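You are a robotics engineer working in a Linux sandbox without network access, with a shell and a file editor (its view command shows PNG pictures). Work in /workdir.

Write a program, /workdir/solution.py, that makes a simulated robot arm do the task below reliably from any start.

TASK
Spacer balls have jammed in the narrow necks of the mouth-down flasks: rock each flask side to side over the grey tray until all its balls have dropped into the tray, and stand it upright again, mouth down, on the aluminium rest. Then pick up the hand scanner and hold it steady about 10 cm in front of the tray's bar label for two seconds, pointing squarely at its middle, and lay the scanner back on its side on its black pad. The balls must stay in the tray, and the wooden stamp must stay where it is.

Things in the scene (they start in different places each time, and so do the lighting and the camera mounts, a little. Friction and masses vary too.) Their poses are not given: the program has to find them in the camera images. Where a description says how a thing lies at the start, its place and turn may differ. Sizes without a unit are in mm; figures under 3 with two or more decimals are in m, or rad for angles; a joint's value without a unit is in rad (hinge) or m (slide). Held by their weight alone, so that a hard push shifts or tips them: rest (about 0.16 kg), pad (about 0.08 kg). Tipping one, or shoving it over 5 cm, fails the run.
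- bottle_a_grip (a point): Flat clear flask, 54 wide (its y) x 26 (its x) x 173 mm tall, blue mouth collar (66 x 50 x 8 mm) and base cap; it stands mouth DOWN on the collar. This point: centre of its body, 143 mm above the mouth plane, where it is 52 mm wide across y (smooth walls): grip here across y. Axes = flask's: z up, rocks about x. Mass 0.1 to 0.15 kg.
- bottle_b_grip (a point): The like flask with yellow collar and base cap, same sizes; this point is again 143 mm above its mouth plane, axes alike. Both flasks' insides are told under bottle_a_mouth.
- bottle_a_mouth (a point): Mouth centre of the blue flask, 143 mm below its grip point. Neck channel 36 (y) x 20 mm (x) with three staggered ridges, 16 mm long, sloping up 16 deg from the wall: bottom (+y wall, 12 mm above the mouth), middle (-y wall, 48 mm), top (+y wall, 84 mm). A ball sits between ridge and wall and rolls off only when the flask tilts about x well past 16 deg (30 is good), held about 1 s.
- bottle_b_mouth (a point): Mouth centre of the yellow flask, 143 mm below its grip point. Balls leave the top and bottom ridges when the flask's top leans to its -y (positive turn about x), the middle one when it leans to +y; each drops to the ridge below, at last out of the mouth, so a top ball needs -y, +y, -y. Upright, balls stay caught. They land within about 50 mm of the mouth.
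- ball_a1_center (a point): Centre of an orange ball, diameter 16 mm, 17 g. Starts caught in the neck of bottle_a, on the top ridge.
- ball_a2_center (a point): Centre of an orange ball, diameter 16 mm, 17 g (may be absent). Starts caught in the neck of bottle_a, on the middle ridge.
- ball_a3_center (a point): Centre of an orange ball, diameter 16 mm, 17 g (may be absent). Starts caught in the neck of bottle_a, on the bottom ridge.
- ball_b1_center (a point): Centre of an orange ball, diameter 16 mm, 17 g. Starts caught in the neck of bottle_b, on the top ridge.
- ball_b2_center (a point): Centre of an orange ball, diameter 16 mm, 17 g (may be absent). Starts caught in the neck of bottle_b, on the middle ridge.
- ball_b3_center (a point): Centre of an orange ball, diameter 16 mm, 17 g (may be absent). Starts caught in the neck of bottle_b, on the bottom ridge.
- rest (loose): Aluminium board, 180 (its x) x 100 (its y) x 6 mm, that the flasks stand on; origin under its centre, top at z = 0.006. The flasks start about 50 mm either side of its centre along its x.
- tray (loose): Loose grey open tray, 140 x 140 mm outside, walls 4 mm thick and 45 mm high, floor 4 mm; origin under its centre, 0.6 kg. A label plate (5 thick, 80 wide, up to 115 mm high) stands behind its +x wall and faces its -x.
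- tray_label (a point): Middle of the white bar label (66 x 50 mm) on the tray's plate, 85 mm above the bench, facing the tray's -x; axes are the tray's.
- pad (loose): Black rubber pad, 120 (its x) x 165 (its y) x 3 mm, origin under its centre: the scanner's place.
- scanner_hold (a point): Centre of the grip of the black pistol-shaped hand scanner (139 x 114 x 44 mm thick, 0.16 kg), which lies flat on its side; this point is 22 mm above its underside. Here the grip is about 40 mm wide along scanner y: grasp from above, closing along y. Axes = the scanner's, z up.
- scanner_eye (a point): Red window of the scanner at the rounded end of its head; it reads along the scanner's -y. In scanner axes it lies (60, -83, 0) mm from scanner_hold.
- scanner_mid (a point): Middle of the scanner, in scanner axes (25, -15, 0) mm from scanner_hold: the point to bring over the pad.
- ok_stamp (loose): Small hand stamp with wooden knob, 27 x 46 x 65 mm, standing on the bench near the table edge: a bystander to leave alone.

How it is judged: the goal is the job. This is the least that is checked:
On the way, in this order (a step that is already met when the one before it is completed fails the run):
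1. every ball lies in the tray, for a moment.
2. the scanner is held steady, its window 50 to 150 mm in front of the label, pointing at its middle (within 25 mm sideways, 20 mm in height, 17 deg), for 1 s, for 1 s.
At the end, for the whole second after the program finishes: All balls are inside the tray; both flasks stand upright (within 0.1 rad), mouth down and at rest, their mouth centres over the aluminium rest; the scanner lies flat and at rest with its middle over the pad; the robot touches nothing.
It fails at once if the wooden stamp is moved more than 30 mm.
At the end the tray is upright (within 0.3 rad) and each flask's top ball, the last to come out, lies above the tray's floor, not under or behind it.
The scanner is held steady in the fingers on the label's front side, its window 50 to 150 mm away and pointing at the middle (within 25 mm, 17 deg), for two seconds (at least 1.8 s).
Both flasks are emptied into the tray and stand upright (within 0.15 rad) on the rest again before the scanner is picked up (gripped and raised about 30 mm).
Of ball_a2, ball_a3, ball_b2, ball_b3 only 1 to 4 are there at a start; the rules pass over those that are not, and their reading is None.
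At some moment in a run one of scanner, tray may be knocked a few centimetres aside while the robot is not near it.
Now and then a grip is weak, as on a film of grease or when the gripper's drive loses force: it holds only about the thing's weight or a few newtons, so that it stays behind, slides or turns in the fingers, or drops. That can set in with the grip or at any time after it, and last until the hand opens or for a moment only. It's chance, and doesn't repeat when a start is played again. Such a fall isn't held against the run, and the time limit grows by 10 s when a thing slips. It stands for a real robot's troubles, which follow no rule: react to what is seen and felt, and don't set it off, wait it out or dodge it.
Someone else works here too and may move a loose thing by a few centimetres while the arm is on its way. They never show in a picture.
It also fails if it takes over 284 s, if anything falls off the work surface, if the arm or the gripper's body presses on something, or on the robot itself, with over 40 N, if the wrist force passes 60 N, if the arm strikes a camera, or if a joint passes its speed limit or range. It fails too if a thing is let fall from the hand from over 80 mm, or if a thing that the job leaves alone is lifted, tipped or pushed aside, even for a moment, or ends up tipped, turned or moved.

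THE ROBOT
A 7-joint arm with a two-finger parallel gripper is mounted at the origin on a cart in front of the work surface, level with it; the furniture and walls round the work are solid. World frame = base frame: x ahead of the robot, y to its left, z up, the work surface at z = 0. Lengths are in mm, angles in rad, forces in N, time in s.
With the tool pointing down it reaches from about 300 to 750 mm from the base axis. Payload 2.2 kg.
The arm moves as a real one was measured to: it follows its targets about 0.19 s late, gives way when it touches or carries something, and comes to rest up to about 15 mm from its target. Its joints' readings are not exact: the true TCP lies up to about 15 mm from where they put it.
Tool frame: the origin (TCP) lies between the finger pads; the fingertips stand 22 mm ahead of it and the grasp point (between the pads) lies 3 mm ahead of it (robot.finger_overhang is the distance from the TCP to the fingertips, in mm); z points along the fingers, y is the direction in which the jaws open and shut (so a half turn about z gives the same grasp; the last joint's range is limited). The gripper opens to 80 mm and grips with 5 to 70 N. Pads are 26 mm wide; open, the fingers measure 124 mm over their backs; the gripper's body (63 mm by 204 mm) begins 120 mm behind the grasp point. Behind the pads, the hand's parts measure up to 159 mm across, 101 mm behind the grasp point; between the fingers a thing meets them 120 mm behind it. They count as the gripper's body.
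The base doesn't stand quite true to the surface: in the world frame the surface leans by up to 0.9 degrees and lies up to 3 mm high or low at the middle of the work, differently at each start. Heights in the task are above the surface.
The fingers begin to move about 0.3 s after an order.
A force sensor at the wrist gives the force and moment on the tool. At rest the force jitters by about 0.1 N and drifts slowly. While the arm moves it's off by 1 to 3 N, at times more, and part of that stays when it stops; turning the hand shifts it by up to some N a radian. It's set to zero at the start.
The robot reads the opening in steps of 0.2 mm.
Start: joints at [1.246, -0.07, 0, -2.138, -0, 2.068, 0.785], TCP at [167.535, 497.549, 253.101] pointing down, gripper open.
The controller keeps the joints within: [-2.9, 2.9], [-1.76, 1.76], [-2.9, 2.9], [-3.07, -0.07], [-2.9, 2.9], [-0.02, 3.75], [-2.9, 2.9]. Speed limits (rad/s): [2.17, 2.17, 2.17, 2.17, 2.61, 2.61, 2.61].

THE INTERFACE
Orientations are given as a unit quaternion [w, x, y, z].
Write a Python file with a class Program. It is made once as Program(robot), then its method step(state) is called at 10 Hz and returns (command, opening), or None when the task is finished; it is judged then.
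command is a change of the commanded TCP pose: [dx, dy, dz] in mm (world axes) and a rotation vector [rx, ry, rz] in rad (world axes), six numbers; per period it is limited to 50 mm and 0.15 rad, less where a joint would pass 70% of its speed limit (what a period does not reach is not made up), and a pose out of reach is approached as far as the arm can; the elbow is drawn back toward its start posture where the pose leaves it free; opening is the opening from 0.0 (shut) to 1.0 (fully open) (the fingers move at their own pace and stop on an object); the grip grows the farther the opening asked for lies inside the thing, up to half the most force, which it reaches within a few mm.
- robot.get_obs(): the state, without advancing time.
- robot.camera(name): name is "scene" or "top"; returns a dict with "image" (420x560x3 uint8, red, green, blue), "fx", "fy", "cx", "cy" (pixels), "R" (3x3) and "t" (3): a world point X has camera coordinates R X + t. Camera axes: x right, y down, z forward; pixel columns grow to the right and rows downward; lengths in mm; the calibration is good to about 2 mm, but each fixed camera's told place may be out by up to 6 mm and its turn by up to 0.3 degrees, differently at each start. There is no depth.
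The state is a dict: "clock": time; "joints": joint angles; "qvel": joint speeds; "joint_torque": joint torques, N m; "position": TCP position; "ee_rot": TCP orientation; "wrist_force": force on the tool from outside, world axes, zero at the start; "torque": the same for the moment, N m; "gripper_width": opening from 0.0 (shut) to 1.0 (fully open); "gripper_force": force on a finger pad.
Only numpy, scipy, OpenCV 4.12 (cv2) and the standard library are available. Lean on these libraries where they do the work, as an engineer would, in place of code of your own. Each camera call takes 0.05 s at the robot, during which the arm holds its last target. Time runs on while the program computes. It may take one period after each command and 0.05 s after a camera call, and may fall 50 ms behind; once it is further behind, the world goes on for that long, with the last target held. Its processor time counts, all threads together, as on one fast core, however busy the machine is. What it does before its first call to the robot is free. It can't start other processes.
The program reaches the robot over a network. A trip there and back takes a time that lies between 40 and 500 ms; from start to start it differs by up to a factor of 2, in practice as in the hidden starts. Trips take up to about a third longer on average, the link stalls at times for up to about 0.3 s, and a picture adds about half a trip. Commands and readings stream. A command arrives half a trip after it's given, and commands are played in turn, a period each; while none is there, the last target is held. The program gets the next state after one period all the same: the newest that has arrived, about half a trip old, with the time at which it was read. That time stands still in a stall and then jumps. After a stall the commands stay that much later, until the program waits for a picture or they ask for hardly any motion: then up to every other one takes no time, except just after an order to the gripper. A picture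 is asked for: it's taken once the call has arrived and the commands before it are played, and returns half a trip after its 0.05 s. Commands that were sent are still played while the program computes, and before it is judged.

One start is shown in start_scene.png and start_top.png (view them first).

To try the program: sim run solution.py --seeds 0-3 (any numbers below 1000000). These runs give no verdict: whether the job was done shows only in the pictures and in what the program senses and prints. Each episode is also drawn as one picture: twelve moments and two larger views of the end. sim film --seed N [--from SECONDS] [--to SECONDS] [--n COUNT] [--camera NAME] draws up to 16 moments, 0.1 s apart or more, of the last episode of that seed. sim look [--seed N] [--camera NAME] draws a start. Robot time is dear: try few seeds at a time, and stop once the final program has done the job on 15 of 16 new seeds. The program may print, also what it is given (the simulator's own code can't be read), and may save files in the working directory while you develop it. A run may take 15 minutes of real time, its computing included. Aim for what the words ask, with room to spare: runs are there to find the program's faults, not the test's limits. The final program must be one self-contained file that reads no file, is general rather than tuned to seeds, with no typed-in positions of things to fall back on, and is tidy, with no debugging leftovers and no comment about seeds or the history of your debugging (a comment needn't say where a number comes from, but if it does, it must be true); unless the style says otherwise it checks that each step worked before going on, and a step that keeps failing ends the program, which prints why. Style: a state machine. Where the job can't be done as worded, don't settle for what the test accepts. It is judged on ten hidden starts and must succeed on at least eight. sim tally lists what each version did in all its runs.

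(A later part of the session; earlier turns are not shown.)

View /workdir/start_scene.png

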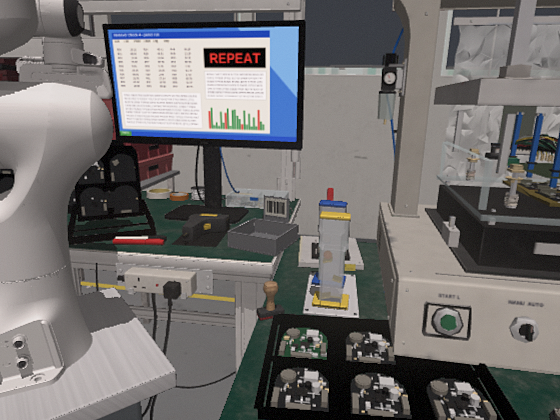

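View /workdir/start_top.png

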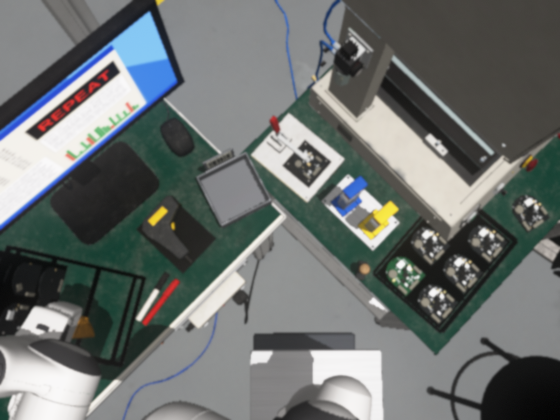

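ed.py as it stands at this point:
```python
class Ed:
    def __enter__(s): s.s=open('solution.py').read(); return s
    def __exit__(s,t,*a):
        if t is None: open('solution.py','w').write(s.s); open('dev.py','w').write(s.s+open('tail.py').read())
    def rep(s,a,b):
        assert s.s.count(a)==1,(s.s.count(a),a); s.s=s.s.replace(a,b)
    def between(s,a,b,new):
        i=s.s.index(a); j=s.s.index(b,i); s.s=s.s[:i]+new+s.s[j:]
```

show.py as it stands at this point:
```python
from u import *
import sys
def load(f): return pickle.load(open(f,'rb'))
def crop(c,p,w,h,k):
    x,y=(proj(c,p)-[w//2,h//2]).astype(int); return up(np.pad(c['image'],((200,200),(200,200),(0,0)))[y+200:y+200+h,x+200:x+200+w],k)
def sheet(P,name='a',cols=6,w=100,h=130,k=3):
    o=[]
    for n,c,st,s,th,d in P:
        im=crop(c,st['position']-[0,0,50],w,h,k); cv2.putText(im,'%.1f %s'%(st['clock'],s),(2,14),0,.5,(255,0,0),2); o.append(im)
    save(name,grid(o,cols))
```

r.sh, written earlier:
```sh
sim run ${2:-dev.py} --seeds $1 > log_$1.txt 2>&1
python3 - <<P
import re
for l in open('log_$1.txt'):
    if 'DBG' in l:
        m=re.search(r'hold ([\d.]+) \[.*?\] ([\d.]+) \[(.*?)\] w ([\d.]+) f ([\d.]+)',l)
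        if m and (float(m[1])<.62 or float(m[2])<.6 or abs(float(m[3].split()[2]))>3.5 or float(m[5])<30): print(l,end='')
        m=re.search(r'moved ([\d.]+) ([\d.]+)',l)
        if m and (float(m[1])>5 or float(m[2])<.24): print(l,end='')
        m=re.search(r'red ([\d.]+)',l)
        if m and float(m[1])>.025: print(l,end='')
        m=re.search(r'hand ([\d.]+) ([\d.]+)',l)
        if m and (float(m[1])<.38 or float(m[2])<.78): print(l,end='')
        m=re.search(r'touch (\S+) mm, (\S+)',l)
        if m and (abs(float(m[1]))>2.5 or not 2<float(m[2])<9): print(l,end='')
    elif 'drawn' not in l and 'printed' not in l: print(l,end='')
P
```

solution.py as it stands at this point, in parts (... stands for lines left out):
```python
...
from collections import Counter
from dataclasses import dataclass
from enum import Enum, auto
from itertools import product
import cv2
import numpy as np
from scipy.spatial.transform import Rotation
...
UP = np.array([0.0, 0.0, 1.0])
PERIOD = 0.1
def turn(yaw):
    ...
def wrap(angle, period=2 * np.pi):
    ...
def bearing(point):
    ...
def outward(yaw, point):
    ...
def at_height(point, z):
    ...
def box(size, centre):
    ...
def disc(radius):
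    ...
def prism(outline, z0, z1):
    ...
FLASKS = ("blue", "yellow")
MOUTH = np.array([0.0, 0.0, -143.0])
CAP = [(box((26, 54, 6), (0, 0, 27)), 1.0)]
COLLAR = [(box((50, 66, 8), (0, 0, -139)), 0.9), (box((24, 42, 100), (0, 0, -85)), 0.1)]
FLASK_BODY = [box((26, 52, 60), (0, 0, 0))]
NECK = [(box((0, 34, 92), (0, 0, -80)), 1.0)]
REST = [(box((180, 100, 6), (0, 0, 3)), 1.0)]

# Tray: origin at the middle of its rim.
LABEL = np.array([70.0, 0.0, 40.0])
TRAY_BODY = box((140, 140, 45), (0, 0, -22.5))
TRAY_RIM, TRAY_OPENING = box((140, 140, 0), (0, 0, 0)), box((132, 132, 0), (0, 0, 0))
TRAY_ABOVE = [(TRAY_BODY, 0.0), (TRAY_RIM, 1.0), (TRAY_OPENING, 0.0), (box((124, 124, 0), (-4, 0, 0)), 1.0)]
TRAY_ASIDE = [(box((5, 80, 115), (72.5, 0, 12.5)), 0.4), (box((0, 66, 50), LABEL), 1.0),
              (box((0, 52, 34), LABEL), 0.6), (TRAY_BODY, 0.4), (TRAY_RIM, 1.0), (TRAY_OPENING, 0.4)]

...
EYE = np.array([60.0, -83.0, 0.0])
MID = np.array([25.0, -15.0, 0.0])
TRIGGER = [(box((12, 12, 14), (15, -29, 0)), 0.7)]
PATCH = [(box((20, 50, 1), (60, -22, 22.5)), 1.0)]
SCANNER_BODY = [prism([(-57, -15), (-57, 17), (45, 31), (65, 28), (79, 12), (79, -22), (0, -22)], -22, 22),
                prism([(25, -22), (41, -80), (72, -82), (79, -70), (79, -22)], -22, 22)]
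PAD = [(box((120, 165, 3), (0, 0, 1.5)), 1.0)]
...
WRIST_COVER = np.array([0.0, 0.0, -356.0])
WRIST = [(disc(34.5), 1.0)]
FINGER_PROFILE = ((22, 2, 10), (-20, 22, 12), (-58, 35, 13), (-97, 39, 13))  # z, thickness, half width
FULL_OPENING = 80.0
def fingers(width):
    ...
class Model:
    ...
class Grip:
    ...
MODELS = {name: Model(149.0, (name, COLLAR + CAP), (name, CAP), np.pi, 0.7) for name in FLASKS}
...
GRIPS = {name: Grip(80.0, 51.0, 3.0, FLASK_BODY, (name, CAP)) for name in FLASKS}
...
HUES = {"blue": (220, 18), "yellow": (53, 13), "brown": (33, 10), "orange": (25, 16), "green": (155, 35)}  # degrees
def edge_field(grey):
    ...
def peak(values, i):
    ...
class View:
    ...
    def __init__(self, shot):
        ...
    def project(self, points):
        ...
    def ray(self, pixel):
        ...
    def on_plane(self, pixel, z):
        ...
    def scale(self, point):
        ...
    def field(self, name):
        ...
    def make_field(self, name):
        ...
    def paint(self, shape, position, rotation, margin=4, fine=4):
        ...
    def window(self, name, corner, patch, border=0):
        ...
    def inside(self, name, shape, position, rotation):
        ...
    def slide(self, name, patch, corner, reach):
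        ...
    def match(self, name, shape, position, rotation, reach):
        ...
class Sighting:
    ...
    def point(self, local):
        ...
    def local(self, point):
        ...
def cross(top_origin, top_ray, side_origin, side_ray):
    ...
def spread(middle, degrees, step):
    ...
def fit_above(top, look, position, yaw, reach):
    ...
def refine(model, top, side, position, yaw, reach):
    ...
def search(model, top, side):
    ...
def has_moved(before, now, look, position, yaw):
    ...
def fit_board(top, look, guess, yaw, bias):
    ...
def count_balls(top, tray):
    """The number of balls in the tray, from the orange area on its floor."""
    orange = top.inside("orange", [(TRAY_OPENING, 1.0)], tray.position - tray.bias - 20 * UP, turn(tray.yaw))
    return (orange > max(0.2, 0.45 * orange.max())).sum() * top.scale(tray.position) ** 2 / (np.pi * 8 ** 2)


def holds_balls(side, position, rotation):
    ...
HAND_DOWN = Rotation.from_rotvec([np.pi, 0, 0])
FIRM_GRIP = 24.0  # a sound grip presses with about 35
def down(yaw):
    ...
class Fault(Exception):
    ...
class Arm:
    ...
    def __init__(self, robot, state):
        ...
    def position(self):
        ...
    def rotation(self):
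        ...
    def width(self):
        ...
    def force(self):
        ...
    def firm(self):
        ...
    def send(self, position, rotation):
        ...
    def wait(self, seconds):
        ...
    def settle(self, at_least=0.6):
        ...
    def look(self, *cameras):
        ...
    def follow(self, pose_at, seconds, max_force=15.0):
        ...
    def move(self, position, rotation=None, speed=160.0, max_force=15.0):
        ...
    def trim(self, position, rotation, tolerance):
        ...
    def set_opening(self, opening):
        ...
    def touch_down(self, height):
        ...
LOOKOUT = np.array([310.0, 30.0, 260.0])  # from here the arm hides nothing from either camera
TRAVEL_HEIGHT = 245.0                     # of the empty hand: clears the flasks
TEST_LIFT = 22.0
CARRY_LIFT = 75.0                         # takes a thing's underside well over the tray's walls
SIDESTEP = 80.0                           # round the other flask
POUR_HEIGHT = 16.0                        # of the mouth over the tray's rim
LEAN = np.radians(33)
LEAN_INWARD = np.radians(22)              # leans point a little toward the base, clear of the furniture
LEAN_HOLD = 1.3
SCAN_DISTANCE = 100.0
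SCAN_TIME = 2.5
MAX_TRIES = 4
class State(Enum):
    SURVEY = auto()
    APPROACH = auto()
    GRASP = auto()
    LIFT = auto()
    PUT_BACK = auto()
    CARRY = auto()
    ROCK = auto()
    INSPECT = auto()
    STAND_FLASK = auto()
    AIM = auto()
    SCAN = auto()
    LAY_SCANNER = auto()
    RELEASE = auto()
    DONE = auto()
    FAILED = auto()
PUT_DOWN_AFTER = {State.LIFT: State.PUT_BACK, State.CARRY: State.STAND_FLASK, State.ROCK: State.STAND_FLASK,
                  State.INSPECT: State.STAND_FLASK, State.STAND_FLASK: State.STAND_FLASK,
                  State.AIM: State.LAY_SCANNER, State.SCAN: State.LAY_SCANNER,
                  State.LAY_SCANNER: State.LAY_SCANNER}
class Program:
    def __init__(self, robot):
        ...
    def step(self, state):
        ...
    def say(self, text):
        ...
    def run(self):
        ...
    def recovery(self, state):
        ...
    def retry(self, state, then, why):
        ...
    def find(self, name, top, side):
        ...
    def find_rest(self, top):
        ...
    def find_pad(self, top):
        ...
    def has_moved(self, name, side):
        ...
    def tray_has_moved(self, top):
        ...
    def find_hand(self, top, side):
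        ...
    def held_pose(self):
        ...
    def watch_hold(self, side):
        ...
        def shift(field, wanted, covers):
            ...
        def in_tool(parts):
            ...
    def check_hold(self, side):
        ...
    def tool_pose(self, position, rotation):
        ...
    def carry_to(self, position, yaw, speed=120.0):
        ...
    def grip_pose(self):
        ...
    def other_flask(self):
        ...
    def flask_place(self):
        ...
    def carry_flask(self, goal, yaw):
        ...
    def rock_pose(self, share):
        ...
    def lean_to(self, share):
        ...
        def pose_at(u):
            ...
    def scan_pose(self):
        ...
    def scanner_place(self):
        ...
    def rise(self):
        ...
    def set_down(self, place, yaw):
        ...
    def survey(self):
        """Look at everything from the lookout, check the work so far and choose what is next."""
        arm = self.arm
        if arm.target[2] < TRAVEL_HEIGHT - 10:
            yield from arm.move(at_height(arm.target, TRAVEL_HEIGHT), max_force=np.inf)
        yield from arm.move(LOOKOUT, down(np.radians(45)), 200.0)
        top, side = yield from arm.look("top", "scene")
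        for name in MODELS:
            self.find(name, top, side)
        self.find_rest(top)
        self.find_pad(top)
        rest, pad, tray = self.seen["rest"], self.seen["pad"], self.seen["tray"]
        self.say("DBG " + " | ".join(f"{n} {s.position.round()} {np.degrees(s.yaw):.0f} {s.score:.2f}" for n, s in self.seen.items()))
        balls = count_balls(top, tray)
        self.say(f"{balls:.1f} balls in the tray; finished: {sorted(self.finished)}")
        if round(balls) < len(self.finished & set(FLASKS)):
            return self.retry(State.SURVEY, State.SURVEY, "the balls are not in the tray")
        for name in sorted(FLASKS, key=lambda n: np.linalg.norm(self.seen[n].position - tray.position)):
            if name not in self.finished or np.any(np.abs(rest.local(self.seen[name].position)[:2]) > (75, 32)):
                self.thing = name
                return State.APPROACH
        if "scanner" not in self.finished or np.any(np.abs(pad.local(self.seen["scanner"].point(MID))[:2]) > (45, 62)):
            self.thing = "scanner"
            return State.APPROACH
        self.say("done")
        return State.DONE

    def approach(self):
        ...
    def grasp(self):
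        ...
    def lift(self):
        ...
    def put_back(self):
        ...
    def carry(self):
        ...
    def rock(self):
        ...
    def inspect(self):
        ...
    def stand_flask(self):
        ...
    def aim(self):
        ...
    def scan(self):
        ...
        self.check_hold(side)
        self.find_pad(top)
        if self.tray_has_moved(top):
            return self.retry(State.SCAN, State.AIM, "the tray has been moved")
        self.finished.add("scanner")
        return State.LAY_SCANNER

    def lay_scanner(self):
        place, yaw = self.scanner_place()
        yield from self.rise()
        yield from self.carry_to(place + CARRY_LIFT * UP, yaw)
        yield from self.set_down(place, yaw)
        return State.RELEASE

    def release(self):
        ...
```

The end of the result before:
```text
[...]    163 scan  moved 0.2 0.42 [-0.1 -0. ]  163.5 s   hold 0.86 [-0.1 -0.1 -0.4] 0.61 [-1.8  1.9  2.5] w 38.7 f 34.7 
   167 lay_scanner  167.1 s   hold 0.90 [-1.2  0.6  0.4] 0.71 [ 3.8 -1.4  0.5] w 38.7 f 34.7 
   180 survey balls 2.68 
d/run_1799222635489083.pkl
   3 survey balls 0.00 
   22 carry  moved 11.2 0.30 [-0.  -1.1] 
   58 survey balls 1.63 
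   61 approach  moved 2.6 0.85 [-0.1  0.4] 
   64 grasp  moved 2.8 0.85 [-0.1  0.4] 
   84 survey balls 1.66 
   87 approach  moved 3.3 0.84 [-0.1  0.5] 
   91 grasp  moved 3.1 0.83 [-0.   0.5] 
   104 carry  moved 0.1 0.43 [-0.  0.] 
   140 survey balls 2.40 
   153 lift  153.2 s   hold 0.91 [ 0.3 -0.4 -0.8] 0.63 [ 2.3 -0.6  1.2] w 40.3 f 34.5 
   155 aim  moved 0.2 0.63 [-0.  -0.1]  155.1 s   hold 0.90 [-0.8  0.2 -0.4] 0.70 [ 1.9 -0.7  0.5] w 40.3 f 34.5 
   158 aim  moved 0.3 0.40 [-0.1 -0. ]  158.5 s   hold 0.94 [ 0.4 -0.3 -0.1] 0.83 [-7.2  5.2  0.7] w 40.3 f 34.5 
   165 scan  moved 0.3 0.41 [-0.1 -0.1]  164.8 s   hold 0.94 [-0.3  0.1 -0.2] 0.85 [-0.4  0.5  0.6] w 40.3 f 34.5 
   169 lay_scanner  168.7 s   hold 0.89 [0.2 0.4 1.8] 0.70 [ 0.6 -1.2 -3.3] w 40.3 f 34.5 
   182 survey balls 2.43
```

```bash
cd /workdir; python3 - <<'E'
from ed import Ed
with Ed() as e:
    e.rep("/ (np.pi * 8 ** 2)","/ BALL_AREA")
    e.rep('"""The number of balls in the tray, from','"""About how many balls lie in the tray, from')
    e.rep("LABEL = np.array","BALL_AREA = 175.0  # of a ball's brightly coloured part, seen from above\nLABEL = np.array")
    e.rep('''        balls = count_balls(top, tray)
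        self.say(f"{balls:.1f} balls in the tray; finished: {sorted(self.finished)}")
        if round(balls) <''','''        balls = round(count_balls(top, tray))
        self.say(f"about {balls} balls in the tray; finished: {sorted(self.finished)}")
        if balls <''')
E
cat > inj.py <<'E'

count_balls=lambda *a:5
_Q=Program
class Program(_Q):
    def __init__(s,r):
        super().__init__(r); s.finished=set(FLASKS); s.k=0; s.on=False; s.used=False; s.mode=None
    def step(s,st):
        c=super().step(st)
        if c is None: return c
        if s.mode is None and 'tray' in s.seen:
            p=s.seen['scanner'].position
            s.mode=int(np.argmin([np.linalg.norm(p[:2]-q) for q in [(392,321),(389,343),(416,353),(397,335)]]))
            print('mode',s.mode)
        if s.mode is not None and not s.used:
            state,n,d=[('scan',5,.25),('aim',28,.25),('scan',5,.6),('lay_scanner',14,.15)][s.mode]
            if s.cur==state:
                s.k+=1
                if s.k==n: s.on=s.used=True; s.w=s.arm.width+.9-d*2; print('inject',st['clock'])
        if s.on:
            if s.arm.opening>0: s.on=False
            else: return c[0],s.w/80
        return c
E
cat dev.py inj.py > dev2.py; time bash r.sh 0-3 dev2.py
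```

```text
seed 0: ran (84.69 s, 1.01 s of it while the program computed)
  peaks (forces smoothed over 0.04 s; joint_speed as a share of its limit): {'wrist_N': 17.67, 'joint_speed': 0.46}; upsets: ['scanner knocked at 38.8 s']
    d/run_1799223275930031.pkl
       3.5 s  about 5 balls in the tray; finished: ['blue', 'yellow']
    mode 0
    inject 24.0083
      25.4 s  SCAN (scanner): the grip has gone weak
      28.4 s  DBG hold 0.91 [-0.6  0.6  1.1] 0.75 [ 1.9 -0.7  0.5] w 41.5 f 12.6
      41.2 s  about 5 balls in the tray; finished: ['blue', 'yellow']
    DBG touch 4.3 mm, 5.5 N
      83.2 s  about 5 balls in the tray; finished: ['blue', 'scanner', 'yellow']
      83.2 s  done
seed 1: ran (76.94 s, 1.15 s of it while the program computed)
  peaks (forces smoothed over 0.04 s; joint_speed as a share of its limit): {'wrist_N': 5.53, 'joint_speed': 0.46}; upsets: ['tray knocked at 31.6 s']
    d/run_1799223275480452.pkl
       3.5 s  about 5 balls in the tray; finished: ['blue', 'yellow']
    mode 1
      18.7 s  DBG hold 0.93 [0.1 0.2 1.1] 0.57 [ 1.7 -0.7  0. ] w 40.6 f 34.2
    inject 19.8917
      21.1 s  AIM (scanner): the grip has gone weak
      24.2 s  DBG hold 0.91 [0.2 0.1 0.6] 0.69 [ 2.4 -1.2 -0.6] w 41.3 f 14.0
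      36.4 s  about 5 balls in the tray; finished: ['blue', 'yellow']
      75.5 s  about 5 balls in the tray; finished: ['blue', 'scanner', 'yellow']
      75.5 s  done
seed 2: ran (47.45 s, 1.18 s of it while the program computed)
  peaks (forces smoothed over 0.04 s; joint_speed as a share of its limit): {'wrist_N': 5.22, 'joint_speed': 0.42}; upsets: ['tray was moved 19 mm at 9.8 s', 'tray knocked at 42.6 s']
    d/run_1799223275458814.pkl
       3.7 s  about 5 balls in the tray; finished: ['blue', 'yellow']
    mode 2
    DBG moved 16.9 0.43 [ 6.1 -0.1]
    inject 25.825
      29.3 s  DBG hold 0.94 [-0.2 -0.2 -1. ] 0.86 [-1.2  1.6  2.4] w 41.7 f 26.0
      32.7 s  DBG hold 0.89 [-1.6  1.2  2. ] 0.73 [ 1.6 -0.9 -0.4] w 41.7 f 26.0
      46.0 s  about 5 balls in the tray; finished: ['blue', 'scanner', 'yellow']
      46.0 s  done
seed 3: ran (127.34 s, 1.23 s of it while the program computed)
  peaks (forces smoothed over 0.04 s; joint_speed as a share of its limit): {'wrist_N': 25.77, 'joint_speed': 0.42}; upsets: ['tray was moved 25 mm at 6.0 s', 'tray knocked at 30.6 s']
    d/run_1799223275608745.pkl
       3.6 s  about 5 balls in the tray; finished: ['blue', 'yellow']
    mode 3
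    DBG moved 22.5 0.34 [2.1 2.3]
    inject 29.475
      31.3 s  DBG hold 0.90 [-1.1  0.4 -0.4] 0.55 [ 0.4 -1.9 -6.5] w 40.9 f 9.1
    DBG touch 15.4 mm, 3.8 N
      42.5 s  about 5 balls in the tray; finished: ['blue', 'scanner', 'yellow']
      57.1 s  weak grip (11 N): gripping again
      60.3 s  GRASP (scanner): the fingers stopped at 0 mm
      67.3 s  about 5 balls in the tray; finished: ['blue', 'scanner', 'yellow']
      78.8 s  weak grip (0 N): gripping again
      82.0 s  GRASP (scanner): the fingers stopped at 0 mm
      89.0 s  about 5 balls in the tray; finished: ['blue', 'scanner', 'yellow']
     100.5 s  weak grip (0 N): gripping again
     103.7 s  GRASP (scanner): the fingers stopped at 0 mm
     110.7 s  about 5 balls in the tray; finished: ['blue', 'scanner', 'yellow']
     122.4 s  weak grip (0 N): gripping again
     125.8 s  GRASP (scanner): the fingers stopped at 0 mm
     125.8 s  giving up: GRASP keeps failing: the fingers stopped at 0 mm
4 run

real	5m7.329s
user	0m0.132s
sys	0m0.012s
```

View /workdir/pics/film_24_3.png

```bash
cd /workdir; ls pics | tail -20; grep -E 'seed|DBG blue|touch|in hand|hand 0' log_0-3.txt | sed 's/DBG blue.*| tray/tray/;s/| rest[^|]*//' ; python3 - <<'E'
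from show import *
o=[]
for f in ('d/run_1799223275930031.pkl','d/run_1799223275608745.pkl'):
  L,P=load(f)
  for n in ('top','scene'):
    Q=[p for p in P if p[0]==n and p[3]=='survey'][:4]
    while len(Q)<4:Q.append(Q[-1])
    o+=[crop(p[1],np.array([430,310,30.]),130,110,3) for p in Q]
save('a',(255*(grid(o,4)/255)**.7).astype(np.uint8))
E
```

View /workdir/pics/a.png

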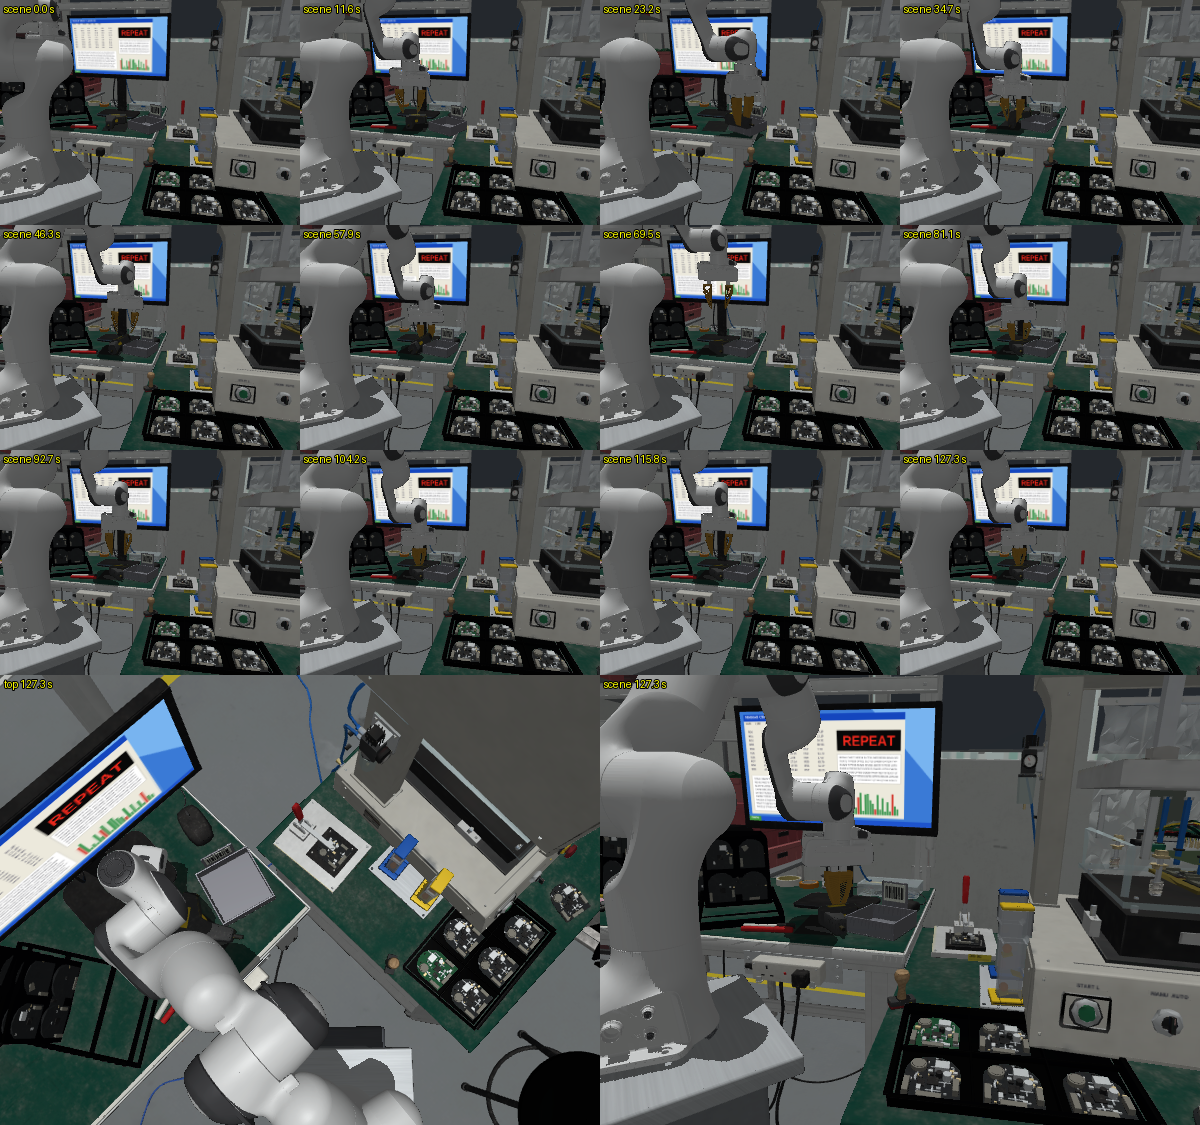

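```text
b.png
c.png
e.png
film_10_0.png
film_10_1.png
film_12_0.png
film_12_1.png
film_16_2.png
film_16_3.png
film_16_4.png
film_16_5.png
film_20_6.png
film_20_7.png
film_20_8.png
film_20_9.png
film_24_0.png
film_24_1.png
film_24_2.png
film_24_3.png
look_1.png
seed 0: ran (84.69 s, 1.01 s of it while the program computed)
       3.5 s  tray [541. 212.  53.] 17 0.37 | scanner [392. 321.  34.] 60 0.90 | pad [414. 323.   9.] 145 0.57
       8.0 s  DBG hand 0.63 0.87 offset [-1.2  7.2  0.8]
      14.7 s  DBG in hand [0.6 0.  5.9] w 40.9 F [-0.   0.1 -0.4]
    DBG touch -1.2 mm, 6.4 N
      41.2 s  tray [542. 213.  53.] 17 0.35 | scanner [336. 315.  33.] 30 0.87 | pad [413. 324.   8.] 145 0.49
      44.5 s  DBG hand 0.61 0.93 offset [-1.7  6.7  1.3]
      54.8 s  DBG in hand [-2.7  0.  10.6] w 42.4 F [-5.2 -0.6 16.9]
    DBG touch 4.3 mm, 5.5 N
      83.2 s  tray [542. 212.  53.] 17 0.36 | scanner [389. 304.  34.] 58 0.89 | pad [413. 324.   9.] 145 0.50
seed 1: ran (76.94 s, 1.15 s of it while the program computed)
       3.5 s  tray [532. 181.  41.] 22 0.37 | scanner [389. 343.  24.] 63 0.86 | pad [404. 331.  -1.] 145 0.47
       8.3 s  DBG hand 0.66 0.90 offset [-1.1 10.3 -5.8]
      15.1 s  DBG in hand [0.7 0.  5.5] w 40.6 F [-0.4  0.6 -0.1]
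    DBG touch -0.6 mm, 5.0 N
      36.4 s  tray [504. 228.  42.] 33 0.37 | scanner [379. 319.  24.] 54 0.87 | pad [400. 337.  -1.] 139 0.41
      40.1 s  DBG hand 0.62 0.91 offset [-0.9 10.1 -5.9]
      47.0 s  DBG in hand [0.7 0.  5.7] w 40.4 F [-0.4 -0.1  1. ]
    DBG touch 0.3 mm, 6.1 N
      75.5 s  tray [504. 228.  42.] 33 0.38 | scanner [374. 318.  23.] 53 0.85 | pad [400. 336.  -2.] 139 0.42
seed 2: ran (47.45 s, 1.18 s of it while the program computed)
       3.7 s  tray [543. 212.  45.] 25 0.40 | scanner [416. 353.  27.] 58 0.85 | pad [444. 336.   2.] 145 0.50
       8.9 s  DBG hand 0.57 0.90 offset [-7.2 12.2 -4.5]
      15.7 s  DBG in hand [0.8 0.  5.8] w 41.3 F [ 0.1  0.1 -0.3]
    DBG touch -0.6 mm, 6.0 N
      46.0 s  tray [536. 234.  45.] 31 0.44 | scanner [414. 319.  27.] 55 0.86 | pad [437. 342.   2.] 138 0.51
seed 3: ran (127.34 s, 1.23 s of it while the program computed)
       3.6 s  tray [541. 212.  42.] 17 0.33 | scanner [397. 335.  21.] 61 0.90 | pad [427. 324.  -4.] 145 0.53
       8.3 s  DBG hand 0.61 0.89 offset [-7.4  6.6 -8.1]
      15.2 s  DBG in hand [0.2 0.  5.1] w 40.1 F [-0.7 -0.1  0. ]
    DBG touch 15.4 mm, 3.8 N
      42.5 s  tray [527. 245.  42.] 29 0.37 | scanner [514. 397.   4.] 243 0.62 | pad [431. 349. -21.] 138 0.44
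      46.9 s  DBG hand 0.49 0.93 offset [-10.2   4.4  -7.8]
      67.3 s  tray [527. 245.  42.] 29 0.35 | scanner [485. 415.  21.] 262 0.71 | pad [417. 351.  -4.] 142 0.47
      71.8 s  DBG hand 0.50 0.90 offset [-10.9   3.4  -7.5]
      89.0 s  tray [527. 244.  42.] 29 0.34 | scanner [484. 415.  21.] 262 0.71 | pad [417. 351.  -4.] 142 0.47
      93.5 s  DBG hand 0.49 0.89 offset [-11.    3.1  -7.4]
     110.7 s  tray [527. 244.  42.] 29 0.35 | scanner [485. 415.  21.] 262 0.71 | pad [417. 351.  -4.] 142 0.47
     115.4 s  DBG hand 0.49 0.89 offset [-11.1   3.3  -7.3]
seed 0 drawn, picture: /workdir/pics/film_24_0.png
seed 1 drawn, picture: /workdir/pics/film_24_1.png
seed 2 drawn, picture: /workdir/pics/film_24_2.png
seed 3 drawn, picture: /workdir/pics/film_24_3.png
```

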